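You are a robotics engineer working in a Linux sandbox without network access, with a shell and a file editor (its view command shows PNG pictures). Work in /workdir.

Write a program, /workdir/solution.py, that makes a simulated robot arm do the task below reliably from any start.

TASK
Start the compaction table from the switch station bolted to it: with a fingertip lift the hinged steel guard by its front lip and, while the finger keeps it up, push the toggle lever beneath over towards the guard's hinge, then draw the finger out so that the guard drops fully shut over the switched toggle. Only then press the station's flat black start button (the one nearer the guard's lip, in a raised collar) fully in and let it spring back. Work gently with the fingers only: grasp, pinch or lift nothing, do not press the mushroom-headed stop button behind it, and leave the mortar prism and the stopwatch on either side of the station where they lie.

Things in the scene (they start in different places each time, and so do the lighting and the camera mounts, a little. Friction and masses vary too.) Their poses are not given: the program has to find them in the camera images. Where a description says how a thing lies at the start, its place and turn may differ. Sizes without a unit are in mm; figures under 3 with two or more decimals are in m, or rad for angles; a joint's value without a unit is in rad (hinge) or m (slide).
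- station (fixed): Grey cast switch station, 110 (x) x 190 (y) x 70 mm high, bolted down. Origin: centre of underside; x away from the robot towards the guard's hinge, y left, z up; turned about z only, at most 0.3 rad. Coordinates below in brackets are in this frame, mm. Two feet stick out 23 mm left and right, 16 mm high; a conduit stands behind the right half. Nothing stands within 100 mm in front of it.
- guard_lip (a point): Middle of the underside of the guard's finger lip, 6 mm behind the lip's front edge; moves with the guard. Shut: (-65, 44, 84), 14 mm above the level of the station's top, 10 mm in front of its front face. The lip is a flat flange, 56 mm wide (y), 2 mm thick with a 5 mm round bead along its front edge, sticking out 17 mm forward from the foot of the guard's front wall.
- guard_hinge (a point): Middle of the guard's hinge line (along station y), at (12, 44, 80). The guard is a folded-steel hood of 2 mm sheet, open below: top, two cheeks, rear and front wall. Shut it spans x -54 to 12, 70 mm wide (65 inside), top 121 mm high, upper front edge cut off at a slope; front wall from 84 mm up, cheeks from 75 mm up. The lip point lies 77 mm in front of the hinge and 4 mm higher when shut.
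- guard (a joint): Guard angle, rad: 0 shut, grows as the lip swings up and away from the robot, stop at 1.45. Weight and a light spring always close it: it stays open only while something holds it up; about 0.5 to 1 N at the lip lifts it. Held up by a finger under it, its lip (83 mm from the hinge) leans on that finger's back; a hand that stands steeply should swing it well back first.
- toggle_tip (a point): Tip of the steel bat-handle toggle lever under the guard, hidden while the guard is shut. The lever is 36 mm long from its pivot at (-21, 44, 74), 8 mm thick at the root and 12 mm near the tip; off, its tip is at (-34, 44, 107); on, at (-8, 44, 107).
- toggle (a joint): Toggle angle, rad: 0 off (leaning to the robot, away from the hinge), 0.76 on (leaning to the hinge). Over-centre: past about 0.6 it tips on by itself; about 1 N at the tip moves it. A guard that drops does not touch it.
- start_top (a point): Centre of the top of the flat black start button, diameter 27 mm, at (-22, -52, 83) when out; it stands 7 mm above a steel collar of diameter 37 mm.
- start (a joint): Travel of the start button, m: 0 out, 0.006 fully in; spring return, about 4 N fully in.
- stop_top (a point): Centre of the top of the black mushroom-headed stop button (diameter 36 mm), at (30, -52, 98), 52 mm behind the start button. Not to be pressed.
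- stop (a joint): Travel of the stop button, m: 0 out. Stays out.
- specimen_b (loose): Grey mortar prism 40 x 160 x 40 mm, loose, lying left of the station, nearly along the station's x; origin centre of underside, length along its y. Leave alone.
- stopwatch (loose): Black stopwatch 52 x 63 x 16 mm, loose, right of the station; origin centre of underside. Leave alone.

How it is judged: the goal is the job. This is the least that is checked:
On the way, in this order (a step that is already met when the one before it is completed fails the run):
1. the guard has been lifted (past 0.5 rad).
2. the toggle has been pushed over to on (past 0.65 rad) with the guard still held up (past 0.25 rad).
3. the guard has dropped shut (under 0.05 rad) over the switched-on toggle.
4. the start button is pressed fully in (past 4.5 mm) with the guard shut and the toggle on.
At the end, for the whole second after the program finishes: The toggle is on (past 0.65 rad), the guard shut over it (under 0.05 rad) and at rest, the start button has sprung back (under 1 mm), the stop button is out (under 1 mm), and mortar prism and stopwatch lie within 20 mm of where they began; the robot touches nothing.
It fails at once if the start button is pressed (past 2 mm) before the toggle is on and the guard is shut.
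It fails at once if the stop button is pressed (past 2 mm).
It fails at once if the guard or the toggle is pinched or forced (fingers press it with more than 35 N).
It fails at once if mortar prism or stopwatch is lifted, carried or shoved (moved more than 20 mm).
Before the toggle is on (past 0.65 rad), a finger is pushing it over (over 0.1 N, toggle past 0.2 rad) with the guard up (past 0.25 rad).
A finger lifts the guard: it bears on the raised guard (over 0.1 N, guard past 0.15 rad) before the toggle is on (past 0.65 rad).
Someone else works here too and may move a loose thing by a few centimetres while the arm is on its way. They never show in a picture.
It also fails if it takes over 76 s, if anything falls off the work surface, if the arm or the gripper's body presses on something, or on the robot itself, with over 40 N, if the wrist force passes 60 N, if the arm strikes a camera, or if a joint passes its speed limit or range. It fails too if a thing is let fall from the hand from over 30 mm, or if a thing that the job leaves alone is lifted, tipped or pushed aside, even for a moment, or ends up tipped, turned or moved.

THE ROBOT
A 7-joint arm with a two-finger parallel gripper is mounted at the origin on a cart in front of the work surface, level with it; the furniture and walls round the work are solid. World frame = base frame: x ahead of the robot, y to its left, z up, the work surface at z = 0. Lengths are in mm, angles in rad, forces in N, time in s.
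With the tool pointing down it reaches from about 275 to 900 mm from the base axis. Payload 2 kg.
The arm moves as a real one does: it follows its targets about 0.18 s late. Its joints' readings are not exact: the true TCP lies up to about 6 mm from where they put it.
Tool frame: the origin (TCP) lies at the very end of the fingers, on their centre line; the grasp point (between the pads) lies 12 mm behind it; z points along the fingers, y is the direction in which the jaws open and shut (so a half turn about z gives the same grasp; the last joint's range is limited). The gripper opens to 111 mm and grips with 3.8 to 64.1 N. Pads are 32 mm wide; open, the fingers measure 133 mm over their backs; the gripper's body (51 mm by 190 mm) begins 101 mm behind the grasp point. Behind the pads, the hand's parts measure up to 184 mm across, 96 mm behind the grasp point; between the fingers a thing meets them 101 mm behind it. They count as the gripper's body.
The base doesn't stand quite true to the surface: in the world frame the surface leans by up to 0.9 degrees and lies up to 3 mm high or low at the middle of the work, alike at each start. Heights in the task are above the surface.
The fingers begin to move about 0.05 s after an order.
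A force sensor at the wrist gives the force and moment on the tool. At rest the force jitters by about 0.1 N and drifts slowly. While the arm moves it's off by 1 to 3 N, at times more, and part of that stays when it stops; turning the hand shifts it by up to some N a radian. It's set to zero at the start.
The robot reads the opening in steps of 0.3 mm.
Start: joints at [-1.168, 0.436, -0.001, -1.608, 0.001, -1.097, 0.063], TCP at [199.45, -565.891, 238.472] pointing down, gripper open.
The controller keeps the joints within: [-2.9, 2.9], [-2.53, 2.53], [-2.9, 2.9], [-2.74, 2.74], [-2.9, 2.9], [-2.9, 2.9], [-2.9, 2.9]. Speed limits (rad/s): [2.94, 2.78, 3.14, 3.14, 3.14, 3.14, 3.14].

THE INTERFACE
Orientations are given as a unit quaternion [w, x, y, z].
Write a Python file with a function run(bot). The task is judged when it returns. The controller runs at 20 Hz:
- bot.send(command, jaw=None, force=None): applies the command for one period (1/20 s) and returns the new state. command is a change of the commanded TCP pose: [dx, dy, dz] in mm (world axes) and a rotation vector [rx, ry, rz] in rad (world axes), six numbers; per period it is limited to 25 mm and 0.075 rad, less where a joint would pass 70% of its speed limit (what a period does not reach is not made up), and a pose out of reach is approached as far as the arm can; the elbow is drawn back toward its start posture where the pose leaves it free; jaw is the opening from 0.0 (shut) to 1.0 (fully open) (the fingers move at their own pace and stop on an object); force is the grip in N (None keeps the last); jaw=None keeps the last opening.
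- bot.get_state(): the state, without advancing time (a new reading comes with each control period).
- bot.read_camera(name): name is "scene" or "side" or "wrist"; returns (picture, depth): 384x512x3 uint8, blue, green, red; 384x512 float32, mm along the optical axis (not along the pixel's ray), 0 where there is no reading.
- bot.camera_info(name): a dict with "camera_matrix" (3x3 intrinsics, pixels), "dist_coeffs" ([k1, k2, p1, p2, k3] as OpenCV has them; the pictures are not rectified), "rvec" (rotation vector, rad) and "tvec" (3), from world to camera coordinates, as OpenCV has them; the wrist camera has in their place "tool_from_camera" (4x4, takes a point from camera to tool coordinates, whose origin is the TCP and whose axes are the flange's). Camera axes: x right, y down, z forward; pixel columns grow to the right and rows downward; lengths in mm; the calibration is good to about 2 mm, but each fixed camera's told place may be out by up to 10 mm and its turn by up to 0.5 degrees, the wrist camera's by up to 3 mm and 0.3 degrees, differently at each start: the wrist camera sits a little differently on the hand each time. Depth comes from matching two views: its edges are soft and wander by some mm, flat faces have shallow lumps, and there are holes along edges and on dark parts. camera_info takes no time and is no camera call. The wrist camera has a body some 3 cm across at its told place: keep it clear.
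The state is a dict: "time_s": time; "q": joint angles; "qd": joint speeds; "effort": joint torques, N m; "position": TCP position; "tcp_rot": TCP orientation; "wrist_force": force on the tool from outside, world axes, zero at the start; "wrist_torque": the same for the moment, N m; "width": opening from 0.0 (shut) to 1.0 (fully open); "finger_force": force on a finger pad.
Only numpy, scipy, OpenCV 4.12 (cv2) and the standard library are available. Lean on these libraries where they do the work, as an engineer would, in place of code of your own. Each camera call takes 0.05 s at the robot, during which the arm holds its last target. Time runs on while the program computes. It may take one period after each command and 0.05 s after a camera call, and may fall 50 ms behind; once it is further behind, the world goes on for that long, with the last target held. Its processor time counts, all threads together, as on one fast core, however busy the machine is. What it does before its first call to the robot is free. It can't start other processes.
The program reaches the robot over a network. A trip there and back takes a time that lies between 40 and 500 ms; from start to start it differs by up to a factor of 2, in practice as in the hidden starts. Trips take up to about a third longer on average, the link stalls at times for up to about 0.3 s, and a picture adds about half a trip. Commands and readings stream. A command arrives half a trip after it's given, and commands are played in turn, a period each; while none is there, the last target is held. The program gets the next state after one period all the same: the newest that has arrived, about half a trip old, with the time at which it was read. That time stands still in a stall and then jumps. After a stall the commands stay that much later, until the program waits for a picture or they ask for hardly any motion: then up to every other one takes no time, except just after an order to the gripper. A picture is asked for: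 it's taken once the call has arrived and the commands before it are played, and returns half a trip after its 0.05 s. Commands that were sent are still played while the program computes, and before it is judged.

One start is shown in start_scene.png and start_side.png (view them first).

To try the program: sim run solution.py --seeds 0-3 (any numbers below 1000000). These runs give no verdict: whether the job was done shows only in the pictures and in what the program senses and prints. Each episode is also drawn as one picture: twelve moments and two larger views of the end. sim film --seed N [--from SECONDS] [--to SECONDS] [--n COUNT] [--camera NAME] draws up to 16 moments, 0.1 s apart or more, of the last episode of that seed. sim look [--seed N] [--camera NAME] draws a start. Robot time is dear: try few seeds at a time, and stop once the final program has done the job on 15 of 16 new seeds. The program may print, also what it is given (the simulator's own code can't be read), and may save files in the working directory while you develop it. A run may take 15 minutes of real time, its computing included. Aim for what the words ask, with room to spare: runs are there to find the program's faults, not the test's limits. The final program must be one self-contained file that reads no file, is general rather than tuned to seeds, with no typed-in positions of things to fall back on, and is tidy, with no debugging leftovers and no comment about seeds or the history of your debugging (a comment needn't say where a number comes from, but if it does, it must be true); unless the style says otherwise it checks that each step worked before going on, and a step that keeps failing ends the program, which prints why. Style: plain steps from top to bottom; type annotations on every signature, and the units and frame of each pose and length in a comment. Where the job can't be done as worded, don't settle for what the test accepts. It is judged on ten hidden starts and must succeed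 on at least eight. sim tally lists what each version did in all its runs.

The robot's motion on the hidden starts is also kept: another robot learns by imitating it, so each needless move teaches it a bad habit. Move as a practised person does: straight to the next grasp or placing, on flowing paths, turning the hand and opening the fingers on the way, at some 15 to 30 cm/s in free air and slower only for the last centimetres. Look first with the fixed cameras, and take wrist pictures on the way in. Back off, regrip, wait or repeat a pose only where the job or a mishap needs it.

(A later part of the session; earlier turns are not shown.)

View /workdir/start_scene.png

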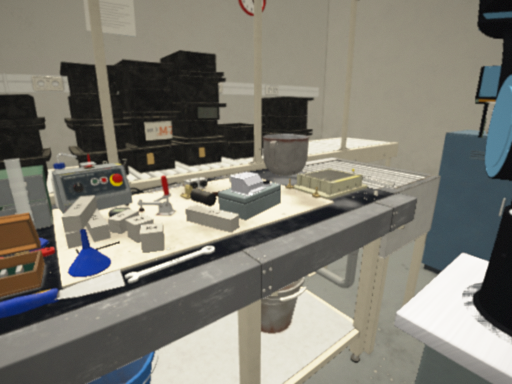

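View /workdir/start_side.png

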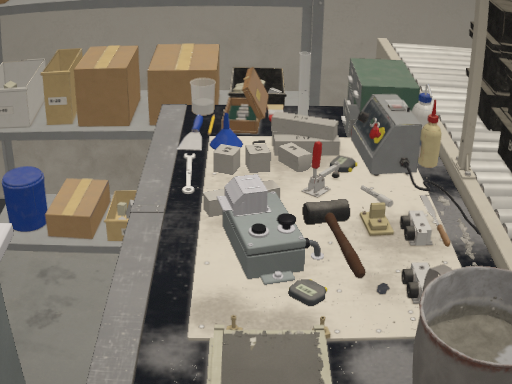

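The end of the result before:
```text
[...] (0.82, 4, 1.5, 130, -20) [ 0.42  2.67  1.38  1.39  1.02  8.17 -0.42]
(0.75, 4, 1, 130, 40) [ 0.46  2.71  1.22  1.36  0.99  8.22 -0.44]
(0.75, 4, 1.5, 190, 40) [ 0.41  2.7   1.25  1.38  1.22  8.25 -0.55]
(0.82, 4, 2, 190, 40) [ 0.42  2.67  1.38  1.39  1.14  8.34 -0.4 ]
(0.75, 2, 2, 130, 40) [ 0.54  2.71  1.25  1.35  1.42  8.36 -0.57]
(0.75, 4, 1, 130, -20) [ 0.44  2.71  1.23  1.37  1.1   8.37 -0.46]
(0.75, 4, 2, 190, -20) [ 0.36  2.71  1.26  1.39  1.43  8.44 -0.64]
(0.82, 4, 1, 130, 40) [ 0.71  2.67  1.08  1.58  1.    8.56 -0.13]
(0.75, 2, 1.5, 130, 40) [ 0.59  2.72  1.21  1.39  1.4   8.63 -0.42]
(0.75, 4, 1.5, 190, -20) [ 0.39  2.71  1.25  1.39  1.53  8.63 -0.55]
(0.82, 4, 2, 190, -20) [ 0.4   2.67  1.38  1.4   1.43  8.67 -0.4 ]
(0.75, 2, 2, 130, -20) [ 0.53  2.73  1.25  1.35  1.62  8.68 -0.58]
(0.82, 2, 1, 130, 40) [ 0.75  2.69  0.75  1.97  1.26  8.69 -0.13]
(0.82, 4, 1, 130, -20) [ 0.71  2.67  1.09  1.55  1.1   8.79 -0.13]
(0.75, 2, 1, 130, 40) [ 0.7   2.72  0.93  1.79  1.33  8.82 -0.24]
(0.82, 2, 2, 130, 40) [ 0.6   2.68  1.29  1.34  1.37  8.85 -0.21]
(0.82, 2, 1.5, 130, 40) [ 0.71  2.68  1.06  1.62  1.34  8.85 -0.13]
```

```bash
cd /workdir; (sed '/^if __name__/,$d' per.py; cat <<'E'
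import pickle
from scipy.spatial.transform import Slerp
TH=0.82
def run(bot):
    np.set_printoptions(suppress=True,precision=2)
    log=[];pics=[]
    s=bot.get_state();cur=[s['position'].copy(),Ro.from_quat(s['tcp_rot'],scalar_first=True)]
    tag=['go']
    def send(p,R=None,jaw=None):
        R=cur[1] if R is None else R
        st=bot.send(np.r_[p-cur[0],(R*cur[1].inv()).as_rotvec()],jaw=jaw);cur[:]=[p,R];log.append((tag[0],st,p));return st
    def hold(n):
        for _ in range(n): st=send(cur[0])
        return st
    def snap(t,n='wrist'):
        im=bot.read_camera(n);pics.append((t,n,im,bot.camera_info(n),bot.get_state()));return pics[-1]
    w=snap('open');t=handcal(w[2][1],w[3])[0]
    P=np.vstack([world(q[2][1],q[3]) for q in [snap('c','scene'),snap('c','side')]])
    c=coarse(P);o,S,n,e=fit(P,np.r_[c[1:3],0],Ro.from_euler('z',c[3]),[5,3],False);o[2]=0;yaw=S.as_rotvec()[2];print(t,o,yaw)
    p0=cur[0];p1=o+S.apply([-112,25,92]);cc=np.array([p1[0]+10,(p0[1]+p1[1])/2,140]);az=lambda p:np.arctan2(p[1],p[0])
    h0=az(cur[1].apply([1,0,0]))
    for u in np.arange(1,91)/90:
        u=u**3*(10-15*u+6*u*u);p=(1-u)**2*p0+2*u*(1-u)*cc+u*u*p1;w=u**4
        send(p,Ro.from_euler('ZYZ',[az(p)+(1-w)*(h0-az(p0))+w*(yaw-az(p1)),np.pi-(np.pi/2-TH)*(1-(1-u)**2),np.pi+u*np.pi/2]),0)
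    hold(6);w=snap('look');print(w[4]['position']-cur[0],w[4]['q'])
    T=w[3]['tool_from_camera'];P=campts(w[2][1],w[3])@T[:3,:3].T+T[:3,3]+t;P=P[P[:,2]>15]
    P=Ro.from_quat(w[4]['tcp_rot'],scalar_first=True).apply(P)+w[4]['position']
    o,S,n,e=fit(P,o,S,[5,2,1]);print(o,S.as_rotvec(),n,e)
    cur[0]=w[4]['position'].copy()
    H=S*Ro.from_euler('YZ',[np.pi/2+TH,1.5*np.pi]);up=11*np.array([np.sin(TH),0,np.cos(TH)])
    def go(U,T,edge=1):
        a=cur[0];b=o+S.apply(np.array(U)-edge*up);sl=Slerp([0,1],Ro.concatenate([cur[1],H]));n=int(T*20)
        for u in np.arange(1,n+1)/n:
            u=u*u*(3-2*u);st=send(a+(b-a)*u,sl(u))
            if np.linalg.norm(st['wrist_force'])>20: print('BUMP',tag);return
    def creep(d,v,L,F):
        f0=hold(10)['wrist_force'];d=S.apply(d)
        for i in range(int(L/v*20)):
            st=send(cur[0]+d*v/20)
            if -(st['wrist_force']-f0)@d>F: break
        hold(12)
    tag[0]='under';go((-61,48,65),1.2);hold(6);snap('under')
    tag[0]='lift';go((-58,48,92),.8);go((-48,48,118),.8);hold(6);snap('up');snap('up','side')
    tag[0]='down';go((-44,48,98),.8);hold(6);snap('pre')
    tag[0]='push';creep((1,0,0),6,32,5);snap('on');snap('on','side')
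    tag[0]='back';go((-44,48,98),.8);hold(6);snap('post');go((-48,48,118),.8);hold(6);snap('up2');snap('up2','side')
    go((-58,48,92),.8);go((-72,48,76),.8);go((-90,30,100),.8);hold(6);snap('shut')
    tag[0]='over';go((-80,-30,110),1,-1);go((-24,-52,100),1,-1);go((-24,-52,87),.6,-1);hold(6);snap('over')
    tag[0]='press';creep((0,0,-1),4,13,8);snap('in')
    tag[0]='off';go((-40,-52,120),1,-1);hold(6);snap('end')
    pickle.dump((log,pics,o,S,t),open('data/r%d.pkl'%(time.time()*1000%1e9),'wb'))
E
) > probe3.py; sim run probe3.py --seeds 1 
cat > v3.py <<'E'
import pickle,cv2,numpy as np,glob,sys
np.set_printoptions(suppress=True,precision=2,linewidth=200)
log,pics,o,S,t=pickle.load(open(sorted(glob.glob('data/r*.pkl'))[-1],'rb'))
ims=[p[2][0] if p[1]=='wrist' else cv2.resize(p[2][0][100:292,100:356],None,fx=2,fy=2) for p in pics[3:]];print([p[:2] for p in pics[3:]])
ims+=[ims[0]*0]*(16-len(ims))
cv2.imwrite('a.png',np.vstack([np.hstack(ims[i:i+4]) for i in range(0,16,4)]))
up=11*np.array([np.sin(.82),0,np.cos(.82)])
for i,(tag,s,p) in enumerate(log):
    if tag!='go' and (tag in('push','press') and i%2==0 or i%5==0):
        e=-1 if tag in('over','press','off') else 1
        print(tag,round(s['time_s'],2),S.inv().apply(p-o)+e*up,S.inv().apply(s['position']-o)+e*up,S.inv().apply(s['wrist_force']))
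E
python3 v3.py
```

View /workdir/a.png

```text
seed 1: stopped at 22.31 s: the force at the wrist passed 60 N (22.31 s, 0.43 s of it while the program computed)
  peaks (forces smoothed over 0.04 s; joint_speed as a share of its limit): {'wrist_N': 60.78, 'joint_speed': 0.35}
  printed:
    [1.41 1.63 0.25] [649.84  45.82   0.  ] -0.08640696226716282
    [ 0.04 -0.63  0.27] [ 0.55  0.54 -0.16 -2.41  0.55  0.54  1.52]
    [644.51  41.13   3.16] [-0.02 -0.   -0.08] 2958 0.4820406835051614
    BUMP ['back']
    BUMP ['back']
    BUMP ['back']
    BUMP ['back']
    BUMP ['back']
    BUMP ['over']
    BUMP ['over']
seed 1 drawn, picture: /workdir/pics/film_6_1.png
1 run
Traceback (most recent call last):
  File "/workdir/v3.py", line 3, in <module>
    log,pics,o,S,t=pickle.load(open(sorted(glob.glob('data/r*.pkl'))[-1],'rb'))
                                    ~~~~~~~~~~~~~~~~~~~~~~~~~~~~~~~~^^^^
IndexError: list index out of range
```

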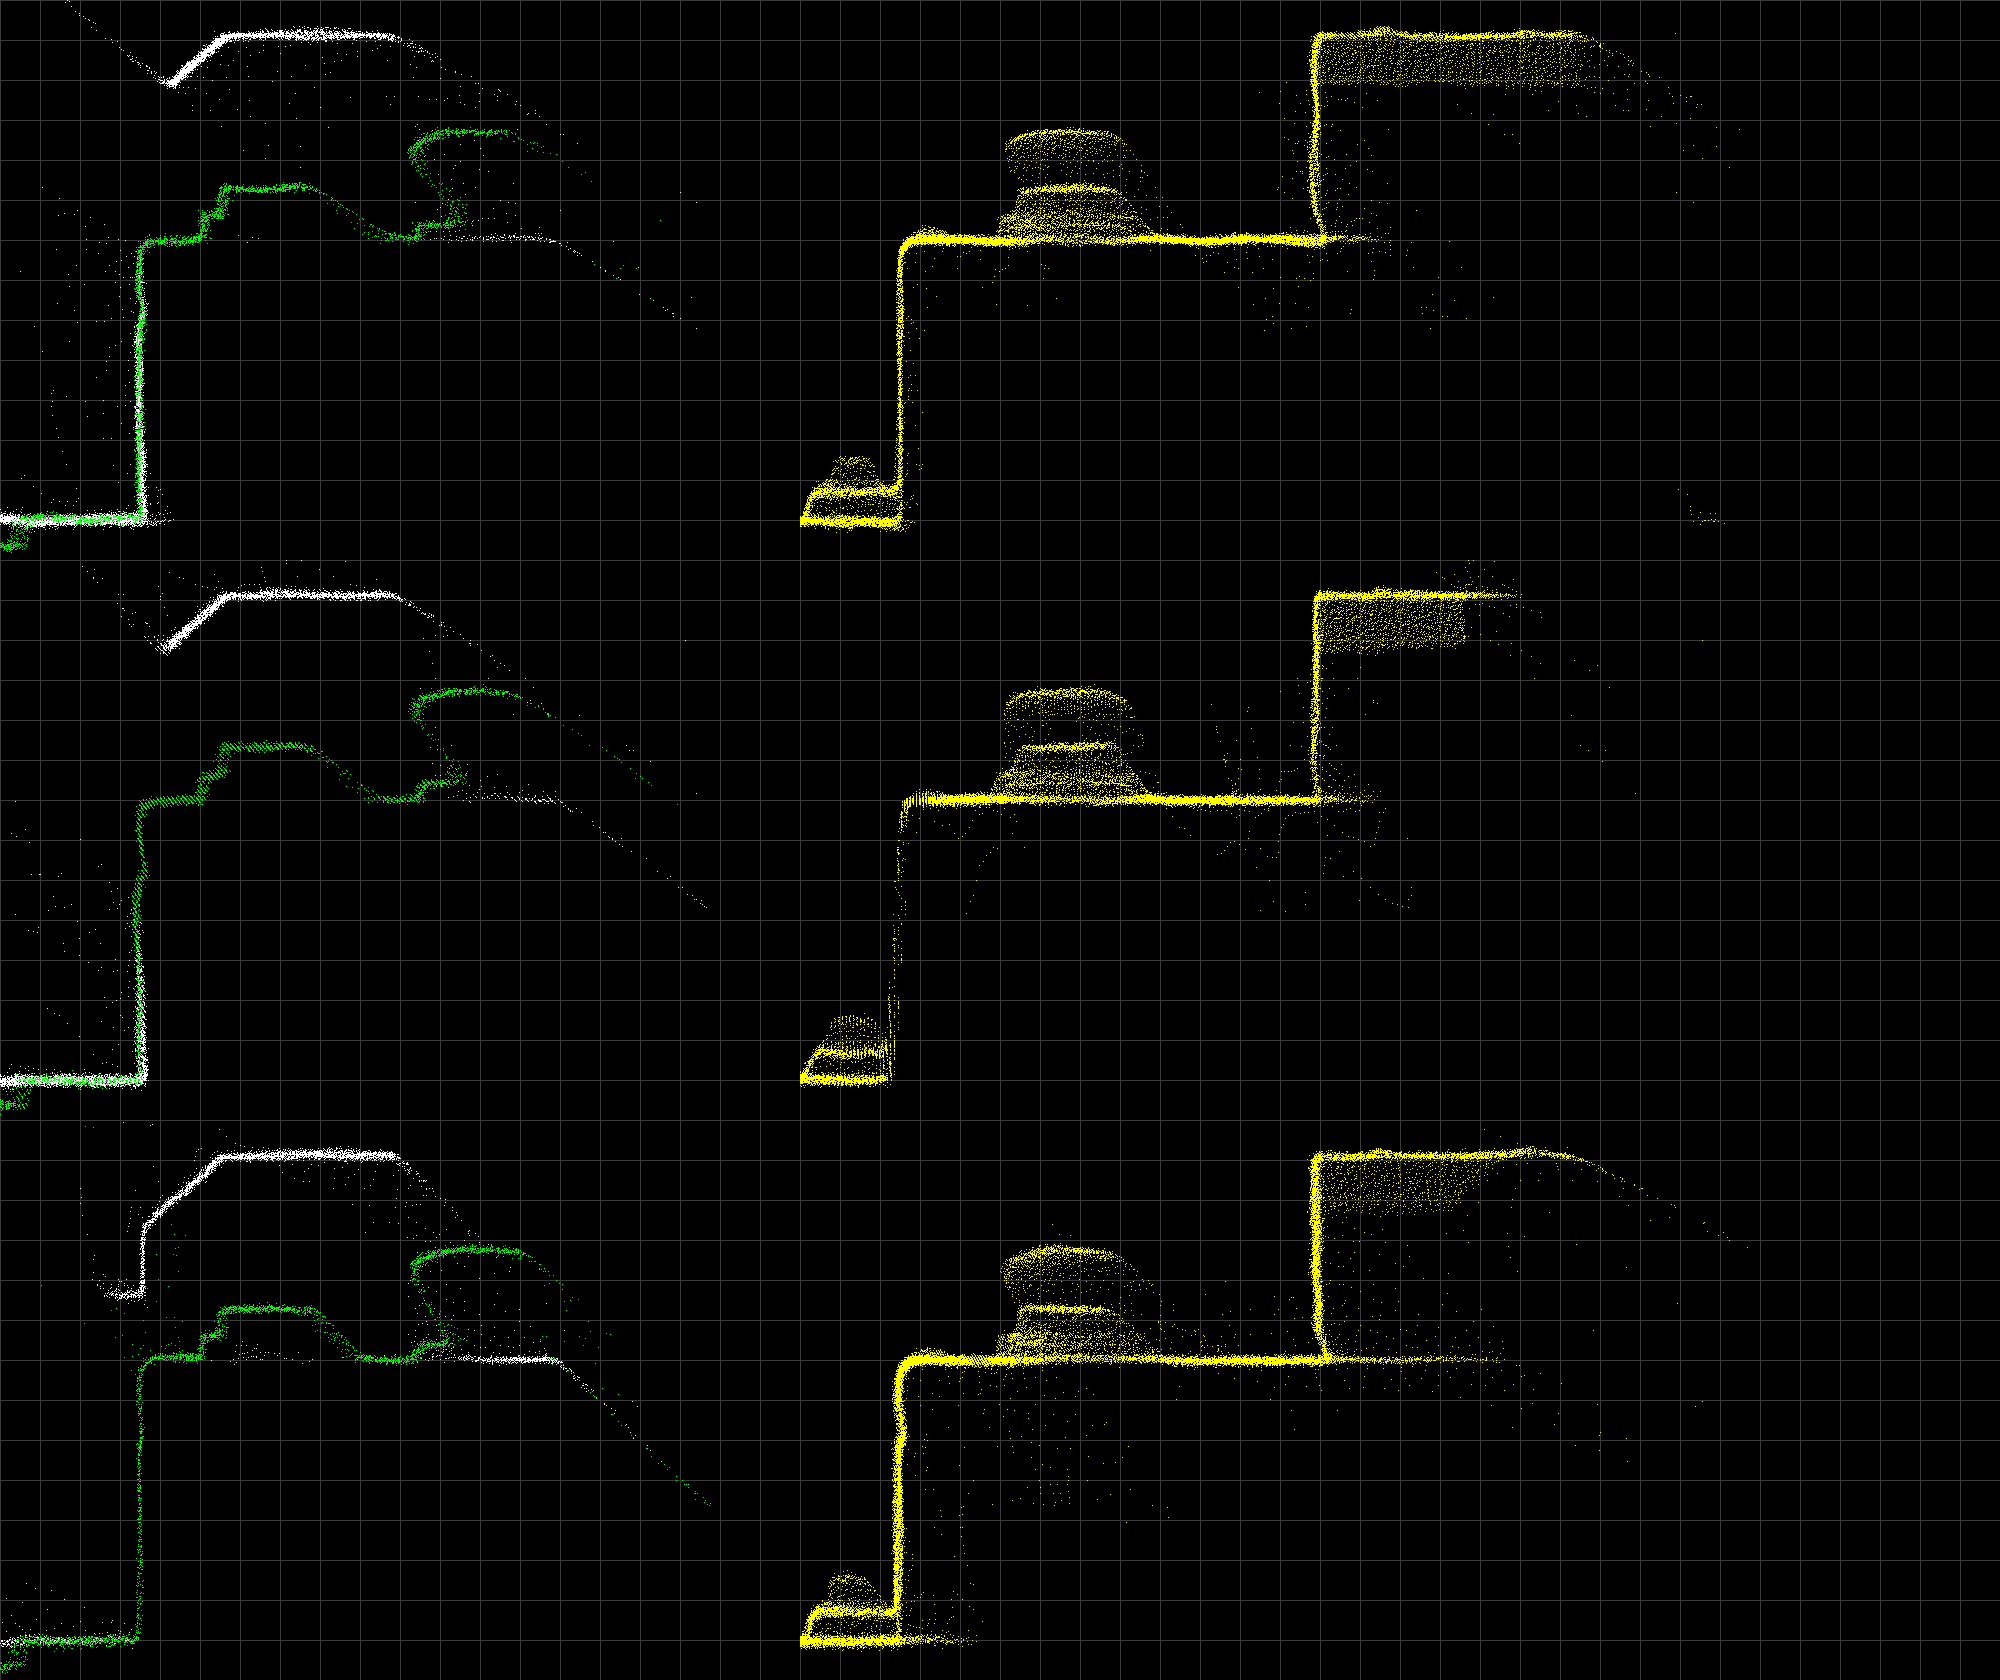

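```bash
cd /workdir; sim film --seed 1 --from 7 --to 19 --n 16 --camera wrist
```

View /workdir/pics/film_6_1.png

```text
picture: /workdir/pics/part_0_1.png
```

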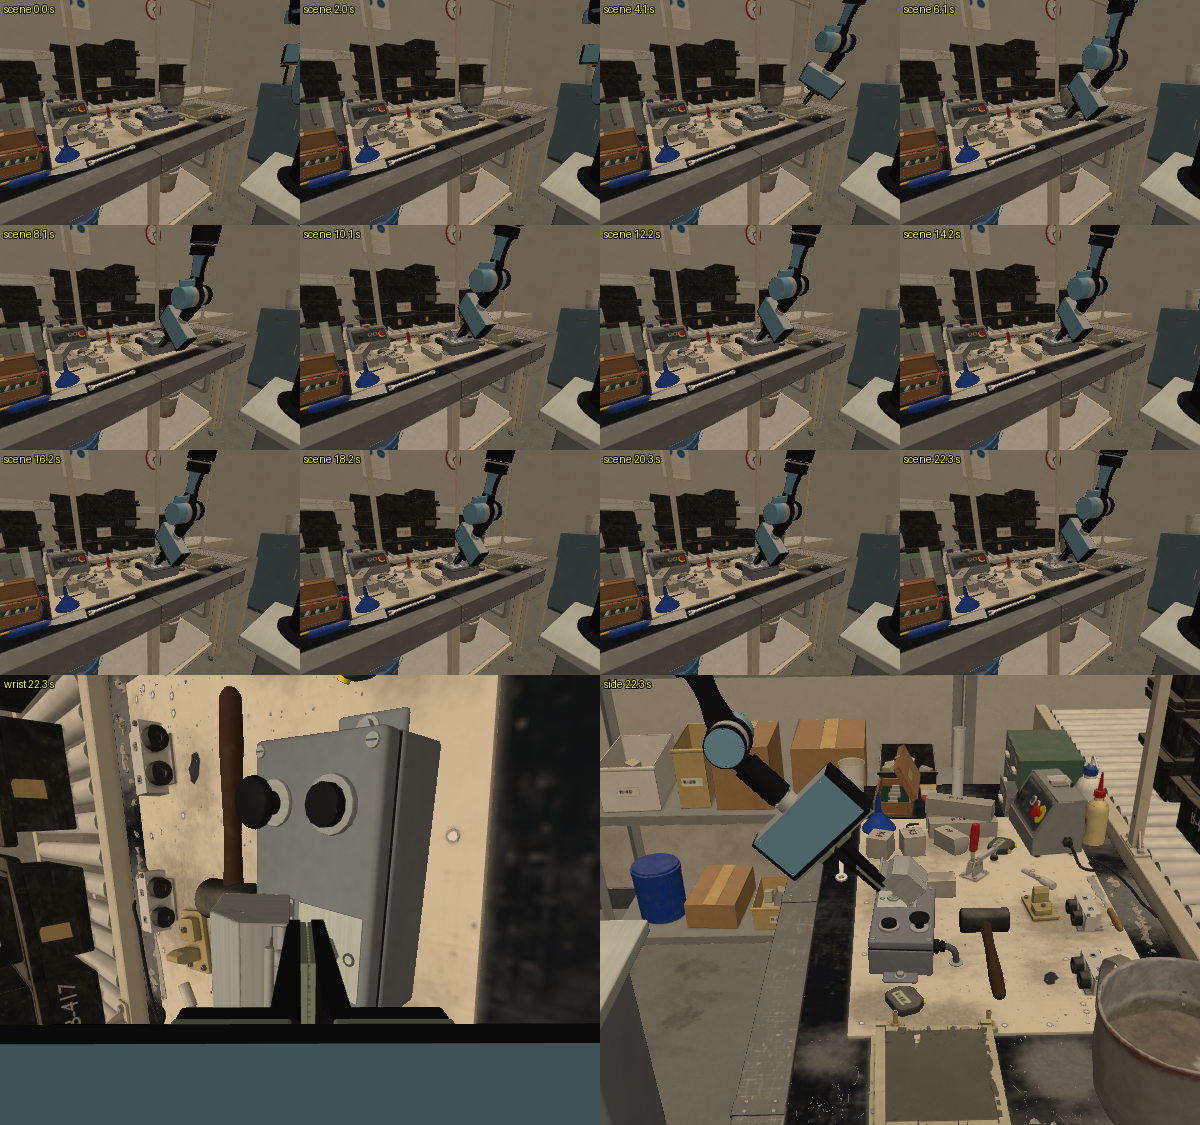

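```bash
cd /workdir; python3 - <<'E'
s=open('probe3.py').read()
s=s.replace("def run(bot):\n    np.set","def run(bot):\n    G={}\n    try: run2(bot,G)\n    finally: pickle.dump((G['log'],G['pics'],G['o'],G['S'],G['t']),open('data/r%d.pkl'%(time.time()*1000%1e9),'wb'))\ndef run2(bot,G):\n    np.set")
s=s.replace("    cur[0]=w[4]","    G.update(log=log,pics=pics,o=o,S=S,t=t)\n    cur[0]=w[4]")
s=s.replace("            if np.linalg.norm(st['wrist_force'])>20: print('BUMP',tag);return\n","")
s=s.replace("creep((1,0,0),6,32,5)","go((-23,48,98),1.2);creep((1,0,0),1.5,9,4)").replace("creep((0,0,-1),4,13,8)","go((-24,-52,81),.8,-1);creep((0,0,-1),1.5,7,5)").replace(",48,",",51,")
s=s[:s.rindex("    pickle.dump")]
open('probe3.py','w').write(s)
E
sim run probe3.py --seeds 1; python3 v3.py
```

View /workdir/a.png

```text
seed 1: ran (39.02 s, 0.42 s of it while the program computed)
  peaks (forces smoothed over 0.04 s; joint_speed as a share of its limit): {'wrist_N': 12.98, 'joint_speed': 0.35}
  printed:
    [1.41 1.63 0.25] [649.84  45.82   0.  ] -0.08640696226716282
    [ 0.04 -0.63  0.27] [ 0.55  0.54 -0.16 -2.41  0.55  0.54  1.52]
    [644.51  41.13   3.16] [-0.02 -0.   -0.08] 2958 0.4820406835051614
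seed 1 drawn, picture: /workdir/pics/film_7_1.png
1 run
[('look', 'wrist'), ('under', 'wrist'), ('up', 'wrist'), ('up', 'side'), ('pre', 'wrist'), ('on', 'wrist'), ('on', 'side'), ('post', 'wrist'), ('up2', 'wrist'), ('up2', 'side'), ('shut', 'wrist'), ('over', 'wrist'), ('in', 'wrist'), ('end', 'wrist')]
under 6.65 [-94.35  31.5   93.63] [-98.45  29.11  97.34] [-0.85 -0.18  0.04]
under 6.89 [-84.43  37.3   85.12] [-96.16  30.15  96.01] [-0.7  -0.52 -0.07]
under 7.15 [-72.88  44.05  75.2 ] [-88.46  35.49  88.08] [-1.31  1.11  0.35]
under 7.4 [-63.78  49.37  67.39] [-77.34  41.73  78.51] [-0.9  -0.86  0.18]
under 7.65 [-61.  51.  65.] [-66.85  47.64  70.15] [-0.8  -0.74  0.19]
under 7.89 [-61.  51.  65.] [-61.78  50.65  65.68] [-0.59  0.03 -0.12]
lift 8.47 [-60.3   51.    71.26] [-60.95  51.24  65.14] [-0.57 -0.22  0.08]
lift 8.72 [-58.95  51.    83.46] [-61.09  50.4   67.03] [-0.71 -0.21 -0.39]
lift 8.97 [-58.03  51.    91.7 ] [-59.78  50.97  78.68] [-1.82 -1.36 -0.87]
lift 9.22 [-56.44  51.    96.06] [-58.02  51.59  89.65] [-0.14 -0.33  0.05]
lift 9.47 [-52.07  51.   107.42] [-57.49  51.4   93.13] [-1.52  0.58 -0.73]
lift 9.72 [-48.43  51.   116.88] [-53.85  50.94 102.9 ] [-1.45 -0.3  -0.32]
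lift 9.97 [-48.  51. 118.] [-49.24  51.35 114.26] [-0.92 -0.12 -0.83]
down 10.86 [-47.83  51.   117.14] [-48.01  51.19 118.04] [-1.06  0.35  0.06]
down 11.11 [-46.37  51.   109.87] [-48.06  51.23 117.74] [-1.28 -0.15  0.38]
down 11.36 [-44.63  51.   101.13] [-46.31  51.76 113.52] [-1.03  0.36  0.33]
down 11.6 [-44.  51.  98.] [-45.23  50.97 104.32] [-2.14  0.11  0.  ]
down 11.86 [-44.  51.  98.] [-44.22  50.78  98.5 ] [-1.88 -0.21  0.23]
push 12.22 [-43.89  51.    98.  ] [-43.89  51.13  98.11] [-1.51 -0.46  0.3 ]
push 12.32 [-43.1  51.   98. ] [-43.93  51.17  97.99] [-1.07 -0.72 -0.06]
push 12.43 [-41.65  51.    98.  ] [-43.94  51.34  97.96] [-0.99 -0.76  0.02]
push 12.53 [-39.68  51.    98.  ] [-43.98  51.52  97.87] [-1.18 -0.6   0.1 ]
push 12.62 [-37.36  51.    98.  ] [-43.8   51.43  97.8 ] [-1.86 -0.25  0.33]
push 12.68 [-36.1  51.   98. ] [-43.37  51.55  97.84] [-1.81 -0.27  0.83]
push 12.72 [-34.81  51.    98.  ] [-42.72  51.8   97.87] [-2.08 -0.76  0.52]
push 12.82 [-32.19  51.    98.  ] [-40.93  52.11  97.99] [-1.61 -0.01  0.19]
push 12.93 [-29.64  51.    98.  ] [-38.39  51.94  98.05] [-0.98  0.14  0.65]
push 13.03 [-27.32  51.    98.  ] [-35.85  51.57  98.06] [-1.99 -0.01  0.36]
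push 13.12 [-25.35  51.    98.  ] [-33.51  51.24  97.87] [-2.82  0.73  0.86]
push 13.18 [-24.56  51.    98.  ] [-32.33  51.12  97.81] [-3.02  0.69  0.96]
push 13.22 [-23.9  51.   98. ] [-31.01  51.07  97.87] [-2.26 -0.1   0.97]
push 13.32 [-23.11  51.    98.  ] [-28.4   51.07  98.04] [-2.17  0.47  0.5 ]
push 13.43 [-23.  51.  98.] [-26.17  51.07  98.16] [-1.92 -0.31  0.37]
push 13.53 [-23.  51.  98.] [-24.49  51.04  98.2 ] [-1.75  0.07  0.16]
push 13.62 [-23.  51.  98.] [-23.48  51.02  98.19] [-1.37  0.    0.39]
push 13.68 [-23.  51.  98.] [-23.23  51.02  98.17] [-1.5  -0.12  0.33]
push 13.72 [-23.  51.  98.] [-23.11  51.03  98.15] [-1.54 -0.05  0.16]
push 13.82 [-23.  51.  98.] [-23.06  51.06  98.1 ] [-1.44 -0.26 -0.01]
push 13.93 [-22.93  51.    98.  ] [-23.05  51.1   98.08] [-1.48 -0.31  0.04]
push 14.02 [-22.77  51.    98.  ] [-23.03  51.13  98.06] [-1.44 -0.47 -0.07]
push 14.12 [-22.62  51.    98.  ] [-23.01  51.16  98.04] [-1.37 -0.32  0.07]
push 14.17 [-22.55  51.    98.  ] [-22.99  51.17  98.04] [-1.33 -0.49  0.21]
push 14.22 [-22.47  51.    98.  ] [-22.96  51.21  98.03] [-1.51 -0.45  0.19]
push 14.32 [-22.32  51.    98.  ] [-22.86  51.28  98.02] [-1.64 -0.33  0.01]
push 14.42 [-22.17  51.    98.  ] [-22.67  51.29  98.04] [-1.76 -0.16 -0.09]
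push 14.53 [-22.02  51.    98.  ] [-22.48  51.29  98.05] [-1.78  0.02  0.02]
push 14.62 [-21.87  51.    98.  ] [-22.33  51.29  98.05] [-1.53  0.04  0.04]
push 14.68 [-21.8  51.   98. ] [-22.25  51.29  98.05] [-1.45  0.01 -0.06]
push 14.72 [-21.72  51.    98.  ] [-22.18  51.29  98.05] [-1.63 -0.02  0.1 ]
push 14.82 [-21.57  51.    98.  ] [-22.04  51.29  98.04] [-1.46 -0.18  0.14]
push 14.93 [-21.42  51.    98.  ] [-21.89  51.29  98.04] [-1.56 -0.09  0.1 ]
push 15.03 [-21.27  51.    98.  ] [-21.75  51.29  98.04] [-1.49 -0.18  0.09]
push 15.12 [-21.12  51.    98.  ] [-21.61  51.29  98.04] [-1.64  0.01  0.02]
push 15.18 [-21.05  51.    98.  ] [-21.52  51.29  98.03] [-1.55 -0.03  0.07]
push 15.22 [-20.97  51.    98.  ] [-21.45  51.29  98.03] [-1.52  0.01  0.01]
push 15.32 [-20.82  51.    98.  ] [-21.3   51.28  98.03] [-1.42  0.   -0.09]
push 15.43 [-20.67  51.    98.  ] [-21.15  51.27  98.03] [-1.34 -0.12  0.16]
push 15.52 [-20.52  51.    98.  ] [-21.01  51.27  98.04] [-1.38  0.13  0.01]
push 15.62 [-20.37  51.    98.  ] [-20.85  51.25  98.03] [-1.47 -0.02 -0.19]
push 15.68 [-20.3  51.   98. ] [-20.78  51.25  98.04] [-1.55  0.01 -0.08]
push 15.72 [-20.22  51.    98.  ] [-20.7   51.24  98.04] [-1.44 -0.06 -0.16]
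push 15.82 [-20.07  51.    98.  ] [-20.55  51.22  98.04] [-1.48  0.16 -0.25]
push 15.93 [-19.92  51.    98.  ] [-20.4   51.21  98.05] [-1.54  0.11 -0.18]
push 16.02 [-19.77  51.    98.  ] [-20.25  51.19  98.05] [-1.68  0.05 -0.01]
push 16.12 [-19.62  51.    98.  ] [-20.09  51.18  98.06] [-1.66 -0.1  -0.2 ]
push 16.18 [-19.55  51.    98.  ] [-20.02  51.17  98.06] [-1.71  0.02  0.  ]
push 16.23 [-19.47  51.    98.  ] [-19.94  51.16  98.06] [-1.79  0.04 -0.  ]
push 16.32 [-19.32  51.    98.  ] [-19.79  51.15  98.07] [-1.48  0.08  0.04]
push 16.43 [-19.17  51.    98.  ] [-19.63  51.13  98.08] [-1.47 -0.14 -0.09]
push 16.52 [-19.02  51.    98.  ] [-19.48  51.11  98.08] [-1.68 -0.07 -0.22]
push 16.62 [-18.87  51.    98.  ] [-19.32  51.09  98.09] [-1.58 -0.01  0.03]
push 16.68 [-18.8  51.   98. ] [-19.25  51.08  98.1 ] [-1.68 -0.04 -0.01]
push 16.73 [-18.72  51.    98.  ] [-19.17  51.07  98.1 ] [-1.71  0.12  0.04]
push 16.82 [-18.57  51.    98.  ] [-19.01  51.05  98.11] [-1.69 -0.03 -0.08]
push 16.93 [-18.42  51.    98.  ] [-18.86  51.03  98.12] [-1.54 -0.01  0.05]
push 17.02 [-18.27  51.    98.  ] [-18.71  51.01  98.13] [-1.6   0.01  0.05]
push 17.12 [-18.12  51.    98.  ] [-18.54  50.98  98.14] [-1.69  0.1   0.11]
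push 17.17 [-18.05  51.    98.  ] [-18.48  50.97  98.14] [-1.63 -0.03  0.04]
push 17.23 [-17.97  51.    98.  ] [-18.39  50.96  98.14] [-1.67  0.08 -0.18]
push 17.32 [-17.82  51.    98.  ] [-18.23  50.93  98.15] [-1.66 -0.05 -0.14]
push 17.43 [-17.67  51.    98.  ] [-18.08  50.91  98.16] [-1.64 -0.04 -0.15]
push 17.52 [-17.52  51.    98.  ] [-17.92  50.88  98.17] [-1.4   0.04  0.11]
push 17.62 [-17.37  51.    98.  ] [-17.77  50.86  98.18] [-1.68  0.11  0.1 ]
push 17.68 [-17.3  51.   98. ] [-17.69  50.85  98.19] [-1.71 -0.01  0.04]
push 17.73 [-17.22  51.    98.  ] [-17.61  50.83  98.19] [-1.57  0.39  0.06]
push 17.82 [-17.07  51.    98.  ] [-17.49  50.86  98.16] [-1.43 -0.12 -0.06]
push 17.93 [-16.92  51.    98.  ] [-17.4   50.96  98.08] [-1.46 -0.12  0.04]
push 18.02 [-16.77  51.    98.  ] [-17.26  51.05  98.05] [-1.46 -0.11  0.02]
push 18.12 [-16.62  51.    98.  ] [-17.1   51.12  98.06] [-1.46 -0.16  0.12]
push 18.18 [-16.55  51.    98.  ] [-17.02  51.15  98.06] [-1.48 -0.2   0.14]
push 18.23 [-16.47  51.    98.  ] [-16.95  51.17  98.06] [-1.56 -0.19  0.23]
push 18.32 [-16.32  51.    98.  ] [-16.8   51.21  98.06] [-1.44 -0.09  0.16]
push 18.43 [-16.17  51.    98.  ] [-16.66  51.22  98.04] [-1.62 -0.09  0.2 ]
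push 18.52 [-16.02  51.    98.  ] [-16.57  51.21  98.  ] [-1.8  -0.06  0.26]
push 18.62 [-15.87  51.    98.  ] [-16.48  51.2   97.95] [-2.22 -0.15  0.23]
push 18.68 [-15.8  51.   98. ] [-16.43  51.19  97.94] [-2.35 -0.1   0.32]
push 18.73 [-15.72  51.    98.  ] [-16.39  51.18  97.92] [-2.64 -0.06  0.56]
push 18.82 [-15.57  51.    98.  ] [-16.31  51.18  97.88] [-3.22  0.1   0.96]
push 18.93 [-15.42  51.    98.  ] [-16.24  51.16  97.84] [-4.03  0.25  1.39]
push 19.02 [-15.27  51.    98.  ] [-16.15  51.16  97.8 ] [-5.17  0.31  2.1 ]
push 19.12 [-15.2  51.   98. ] [-16.08  51.15  97.76] [-6.35  0.26  2.4 ]
push 19.18 [-15.2  51.   98. ] [-16.04  51.15  97.74] [-6.79  0.46  3.01]
push 19.22 [-15.2  51.   98. ] [-16.02  51.14  97.73] [-7.01  0.49  3.37]
push 19.32 [-15.2  51.   98. ] [-15.97  51.14  97.69] [-7.89  0.64  4.03]
push 19.43 [-15.2  51.   98. ] [-15.95  51.14  97.67] [-8.26  0.79  4.51]
push 19.52 [-15.2  51.   98. ] [-15.94  51.14  97.66] [-8.51  0.64  4.61]
push 19.62 [-15.2  51.   98. ] [-15.94  51.14  97.66] [-8.61  0.66  4.74]
push 19.68 [-15.2  51.   98. ] [-15.94  51.14  97.66] [-8.69  0.76  4.83]
back 20.56 [-21.88  51.    98.  ] [-15.94  51.13  97.65] [-8.79  0.6   4.85]
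back 20.81 [-34.89  51.    98.  ] [-17.42  51.13  97.62] [-0.68 -0.5  -0.24]
back 21.06 [-43.68  51.    98.  ] [-30.03  51.76  97.35] [-0.94 -0.34 -0.3 ]
back 21.31 [-44.  51.  98.] [-40.88  51.79  98.04] [-0.93  0.03 -0.52]
back 21.88 [-44.37  51.    99.85] [-43.84  51.02  98.14] [-0.56 -0.01 -0.22]
back 22.12 [-46.  51. 108.] [-43.91  50.96  98.74] [-0.39  0.24 -0.68]
back 22.38 [-47.63  51.   116.15] [-45.95  50.6  104.54] [-0.8  -0.59 -0.47]
back 22.62 [-48.  51. 118.] [-47.03  51.39 113.7 ] [-0.98 -0.19 -0.09]
back 23.51 [-48.11  51.   117.71] [-47.97  50.99 118.03] [-0.57 -0.04 -0.29]
back 23.76 [-51.16  51.   109.77] [-47.97  51.05 118.03] [-0.8  -0.21 -0.05]
back 24.0 [-55.68  51.    98.03] [-49.04  51.96 114.98] [-0.95  1.12  0.34]
back 24.26 [-58.  51.  92.] [-54.03  51.36 102.12] [-0.79  0.27  0.74]
back 24.51 [-61.25  51.    88.29] [-57.37  50.85  93.38] [-0.13  0.02 -0.72]
back 24.76 [-67.57  51.    81.06] [-59.32  51.29  90.75] [ 0.24  0.46 -0.84]
back 25.01 [-71.84  51.    76.18] [-65.16  51.57  83.81] [ 0.04 -0.45 -0.35]
back 25.26 [-74.81  47.72  79.75] [-70.5   51.2   77.55] [-0.53 -0.01  0.24]
back 25.51 [-82.68  38.54  90.24] [-73.7   49.69  76.54] [-0.35  0.47 -1.04]
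back 25.76 [-89.23  30.9   98.97] [-79.54  42.4   86.39] [-0.72  0.01 -0.66]
back 26.01 [-90.  30. 100.] [-86.76  33.93  96.69] [-0.68 -0.14  0.59]
over 26.57 [-105.35   28.32   85.69] [-105.83   29.57   85.07] [-0.62 -0.16 -0.2 ]
over 26.82 [-98.74  13.1   92.04] [-105.87   29.53   85.17] [-1.26 -0.04  0.12]
over 27.07 [-89.18  -8.88 101.2 ] [-101.79   20.45   89.02] [-1.23  0.91  0.39]
over 27.32 [-81.58 -26.36 108.48] [-92.55  -1.04  98.02] [-0.43 -0.53  0.49]
over 27.57 [-78.43 -30.62 109.72] [-84.73 -21.7  106.05] [-0.45  0.09  0.28]
over 27.82 [-64.22 -36.2  107.18] [-79.95 -29.54 109.67] [-1.3  -0.03  0.75]
over 28.07 [-43.71 -44.26 103.52] [-70.36 -31.92 109.09] [-0.37  0.05  0.16]
over 28.32 [-27.4  -50.66 100.61] [-51.23 -41.06 104.92] [-0.22 -0.86  0.25]
over 28.57 [-24.   -52.    99.04] [-33.02 -48.75 101.47] [-0.42 -0.67  0.52]
over 28.82 [-24.   -52.    91.89] [-24.9  -51.47  99.9 ] [-0.4   0.11  0.15]
over 29.07 [-24. -52.  87.] [-23.3  -50.76  95.39] [-0.11 -0.1   0.14]
over 29.32 [-24. -52.  87.] [-24.16 -51.75  87.86] [-1.28 -0.58 -0.11]
press 29.74 [-24.   -52.    86.93] [-24.09 -51.82  86.57] [-0.72  0.02  0.28]
press 29.84 [-24.   -52.    86.45] [-23.98 -51.85  86.92] [-0.58 -0.28  0.23]
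press 29.89 [-24.   -52.    86.06] [-23.97 -51.83  87.  ] [-0.56 -0.15  0.28]
press 29.94 [-24.   -52.    85.61] [-23.97 -51.79  87.02] [-0.62 -0.06  0.18]
press 30.03 [-24.   -52.    84.56] [-24.   -51.71  86.93] [-0.69 -0.04  0.16]
press 30.14 [-24.   -52.    83.44] [-23.93 -51.61  86.65] [-0.78 -0.11  0.19]
press 30.24 [-24.   -52.    82.39] [-23.79 -51.65  86.39] [-0.72  0.16  0.14]
press 30.34 [-24.   -52.    81.55] [-23.57 -51.7   86.11] [-0.52 -0.03  0.09]
press 30.39 [-24.   -52.    81.26] [-23.53 -51.73  85.67] [-0.62  0.36  0.17]
press 30.43 [-24.   -52.    81.07] [-23.57 -51.75  85.13] [-0.05  0.02  0.25]
press 30.54 [-24. -52.  81.] [-23.81 -51.81  83.4 ] [-0.57 -0.03 -0.09]
press 30.64 [-24. -52.  81.] [-23.97 -51.85  82.08] [-0.58  0.11  0.34]
press 30.74 [-24. -52.  81.] [-23.93 -51.85  81.45] [-1.33  0.24  0.99]
press 30.84 [-24. -52.  81.] [-23.92 -51.85  81.17] [-1.07  0.19  1.28]
press 30.89 [-24. -52.  81.] [-23.93 -51.84  81.04] [-1.09  0.24  1.65]
press 30.94 [-24. -52.  81.] [-23.93 -51.83  80.91] [-0.84  0.11  1.07]
press 31.04 [-24.   -52.    80.93] [-23.95 -51.83  80.65] [-0.86  0.12  1.51]
press 31.14 [-24.   -52.    80.78] [-23.96 -51.82  80.45] [-0.7   0.15  1.45]
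press 31.24 [-24.   -52.    80.63] [-23.96 -51.82  80.56] [-0.67  0.2   1.3 ]
press 31.34 [-24.   -52.    80.48] [-23.96 -51.82  80.77] [-0.83  0.06  1.14]
press 31.39 [-24.  -52.   80.4] [-23.96 -51.81  80.81] [-0.79  0.13  1.12]
press 31.44 [-24.   -52.    80.33] [-23.96 -51.81  80.81] [-0.7   0.02  1.27]
press 31.54 [-24.   -52.    80.17] [-23.96 -51.81  80.7 ] [-0.63  0.12  1.41]
press 31.64 [-24.   -52.    80.02] [-23.96 -51.81  80.54] [-0.59  0.06  1.5 ]
press 31.73 [-24.   -52.    79.87] [-23.96 -51.8   80.42] [-1.03  0.01  1.81]
press 31.84 [-24.   -52.    79.72] [-23.96 -51.8   80.28] [-0.92  0.04  1.84]
press 31.89 [-24.   -52.    79.65] [-23.96 -51.8   80.21] [-0.89  0.15  1.69]
press 31.94 [-24.   -52.    79.57] [-23.96 -51.8   80.14] [-1.01  0.17  1.66]
press 32.04 [-24.   -52.    79.42] [-23.95 -51.79  80.02] [-0.95  0.09  1.89]
press 32.14 [-24.   -52.    79.27] [-23.95 -51.79  79.9 ] [-0.94  0.14  1.71]
press 32.24 [-24.   -52.    79.12] [-23.94 -51.79  79.79] [-1.23 -0.01  1.97]
press 32.34 [-24.   -52.    78.97] [-23.94 -51.79  79.68] [-1.25  0.2   2.04]
press 32.39 [-24.  -52.   78.9] [-23.94 -51.79  79.63] [-1.21  0.18  1.98]
press 32.44 [-24.   -52.    78.82] [-23.93 -51.78  79.58] [-1.41  0.21  1.95]
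press 32.54 [-24.   -52.    78.67] [-23.93 -51.78  79.49] [-1.44  0.3   2.2 ]
press 32.64 [-24.   -52.    78.52] [-23.92 -51.78  79.41] [-1.56  0.23  2.12]
press 32.74 [-24.   -52.    78.37] [-23.91 -51.78  79.33] [-1.75  0.03  2.3 ]
press 32.84 [-24.   -52.    78.22] [-23.9  -51.78  79.25] [-2.05  0.15  2.31]
press 32.88 [-24.   -52.    78.15] [-23.9  -51.78  79.23] [-2.04  0.21  2.42]
press 32.94 [-24.   -52.    78.07] [-23.89 -51.77  79.15] [-2.03  0.37  2.56]
press 33.04 [-24.   -52.    77.92] [-23.89 -51.77  78.86] [-2.3   0.24  2.5 ]
press 33.14 [-24.   -52.    77.77] [-23.89 -51.77  78.54] [-2.33  0.2   2.62]
press 33.24 [-24.   -52.    77.62] [-23.89 -51.77  78.3 ] [-2.2   0.12  3.02]
press 33.33 [-24.   -52.    77.47] [-23.89 -51.77  78.14] [-2.18  0.22  3.01]
press 33.38 [-24.  -52.   77.4] [-23.89 -51.77  78.06] [-2.3   0.23  2.86]
press 33.44 [-24.   -52.    77.32] [-23.89 -51.76  77.97] [-2.13  0.38  2.87]
press 33.54 [-24.   -52.    77.17] [-23.89 -51.77  77.82] [-2.43  0.6   3.11]
press 33.64 [-24.   -52.    77.02] [-23.89 -51.76  77.66] [-2.23  0.37  3.33]
press 33.74 [-24.   -52.    76.87] [-23.89 -51.76  77.5 ] [-2.35  0.5   3.11]
press 33.84 [-24.   -52.    76.72] [-23.89 -51.76  77.35] [-2.26  0.59  3.25]
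press 33.89 [-24.   -52.    76.65] [-23.89 -51.77  77.27] [-2.23  0.36  3.25]
press 33.94 [-24.   -52.    76.57] [-23.89 -51.77  77.2 ] [-2.36  0.5   3.17]
press 34.04 [-24.   -52.    76.42] [-23.89 -51.76  77.05] [-2.29  0.34  3.22]
press 34.14 [-24.   -52.    76.27] [-23.89 -51.76  76.9 ] [-2.12  0.44  3.42]
press 34.24 [-24.   -52.    76.12] [-23.89 -51.77  76.75] [-2.3   0.51  3.67]
press 34.34 [-24.   -52.    75.97] [-23.89 -51.77  76.6 ] [-2.3   0.44  3.53]
press 34.39 [-24.  -52.   75.9] [-23.89 -51.76  76.52] [-2.3   0.53  3.58]
press 34.44 [-24.   -52.    75.82] [-23.89 -51.76  76.45] [-2.21  0.62  3.76]
press 34.54 [-24.   -52.    75.67] [-23.89 -51.76  76.3 ] [-2.09  0.74  3.87]
press 34.64 [-24.   -52.    75.52] [-23.89 -51.76  76.15] [-2.15  0.68  4.03]
press 34.74 [-24.   -52.    75.37] [-23.89 -51.76  76.  ] [-2.28  0.71  3.91]
press 34.84 [-24.   -52.    75.22] [-23.89 -51.76  75.85] [-2.24  0.54  4.  ]
press 34.89 [-24.   -52.    75.15] [-23.89 -51.76  75.78] [-2.28  0.61  4.25]
press 34.94 [-24.   -52.    75.07] [-23.87 -51.77  75.74] [-2.87  0.81  5.16]
press 35.04 [-24.   -52.    74.92] [-23.85 -51.77  75.67] [-3.61  1.02  6.29]
press 35.13 [-24.   -52.    74.85] [-23.83 -51.77  75.62] [-4.37  1.11  7.36]
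press 35.24 [-24.   -52.    74.85] [-23.81 -51.77  75.56] [-5.29  1.29  8.63]
press 35.34 [-24.   -52.    74.85] [-23.79 -51.77  75.5 ] [-5.96  1.43  9.81]
press 35.39 [-24.   -52.    74.85] [-23.79 -51.77  75.48] [-6.25  1.57 10.21]
press 35.44 [-24.   -52.    74.85] [-23.78 -51.77  75.47] [-6.4   1.49 10.61]
press 35.54 [-24.   -52.    74.85] [-23.78 -51.77  75.46] [-6.61  1.45 10.64]
press 35.64 [-24.   -52.    74.85] [-23.78 -51.77  75.45] [-6.7   1.5  10.89]
off 36.21 [-25.66 -52.    79.55] [-23.77 -51.77  75.42] [-7.02  1.51 11.5 ]
off 36.45 [-30.8  -52.    94.05] [-24.09 -51.7   76.04] [ 1.18 -0.65  3.34]
off 36.71 [-36.54 -52.   110.25] [-30.08 -52.44  86.71] [-0.34 -0.48  0.38]
off 36.95 [-39.88 -52.   119.67] [-34.24 -51.62 104.19] [-1.04 -0.14  0.7 ]
off 37.2 [-40. -52. 120.] [-38.54 -51.52 116.89] [-0.55  0.27 -0.02]
```

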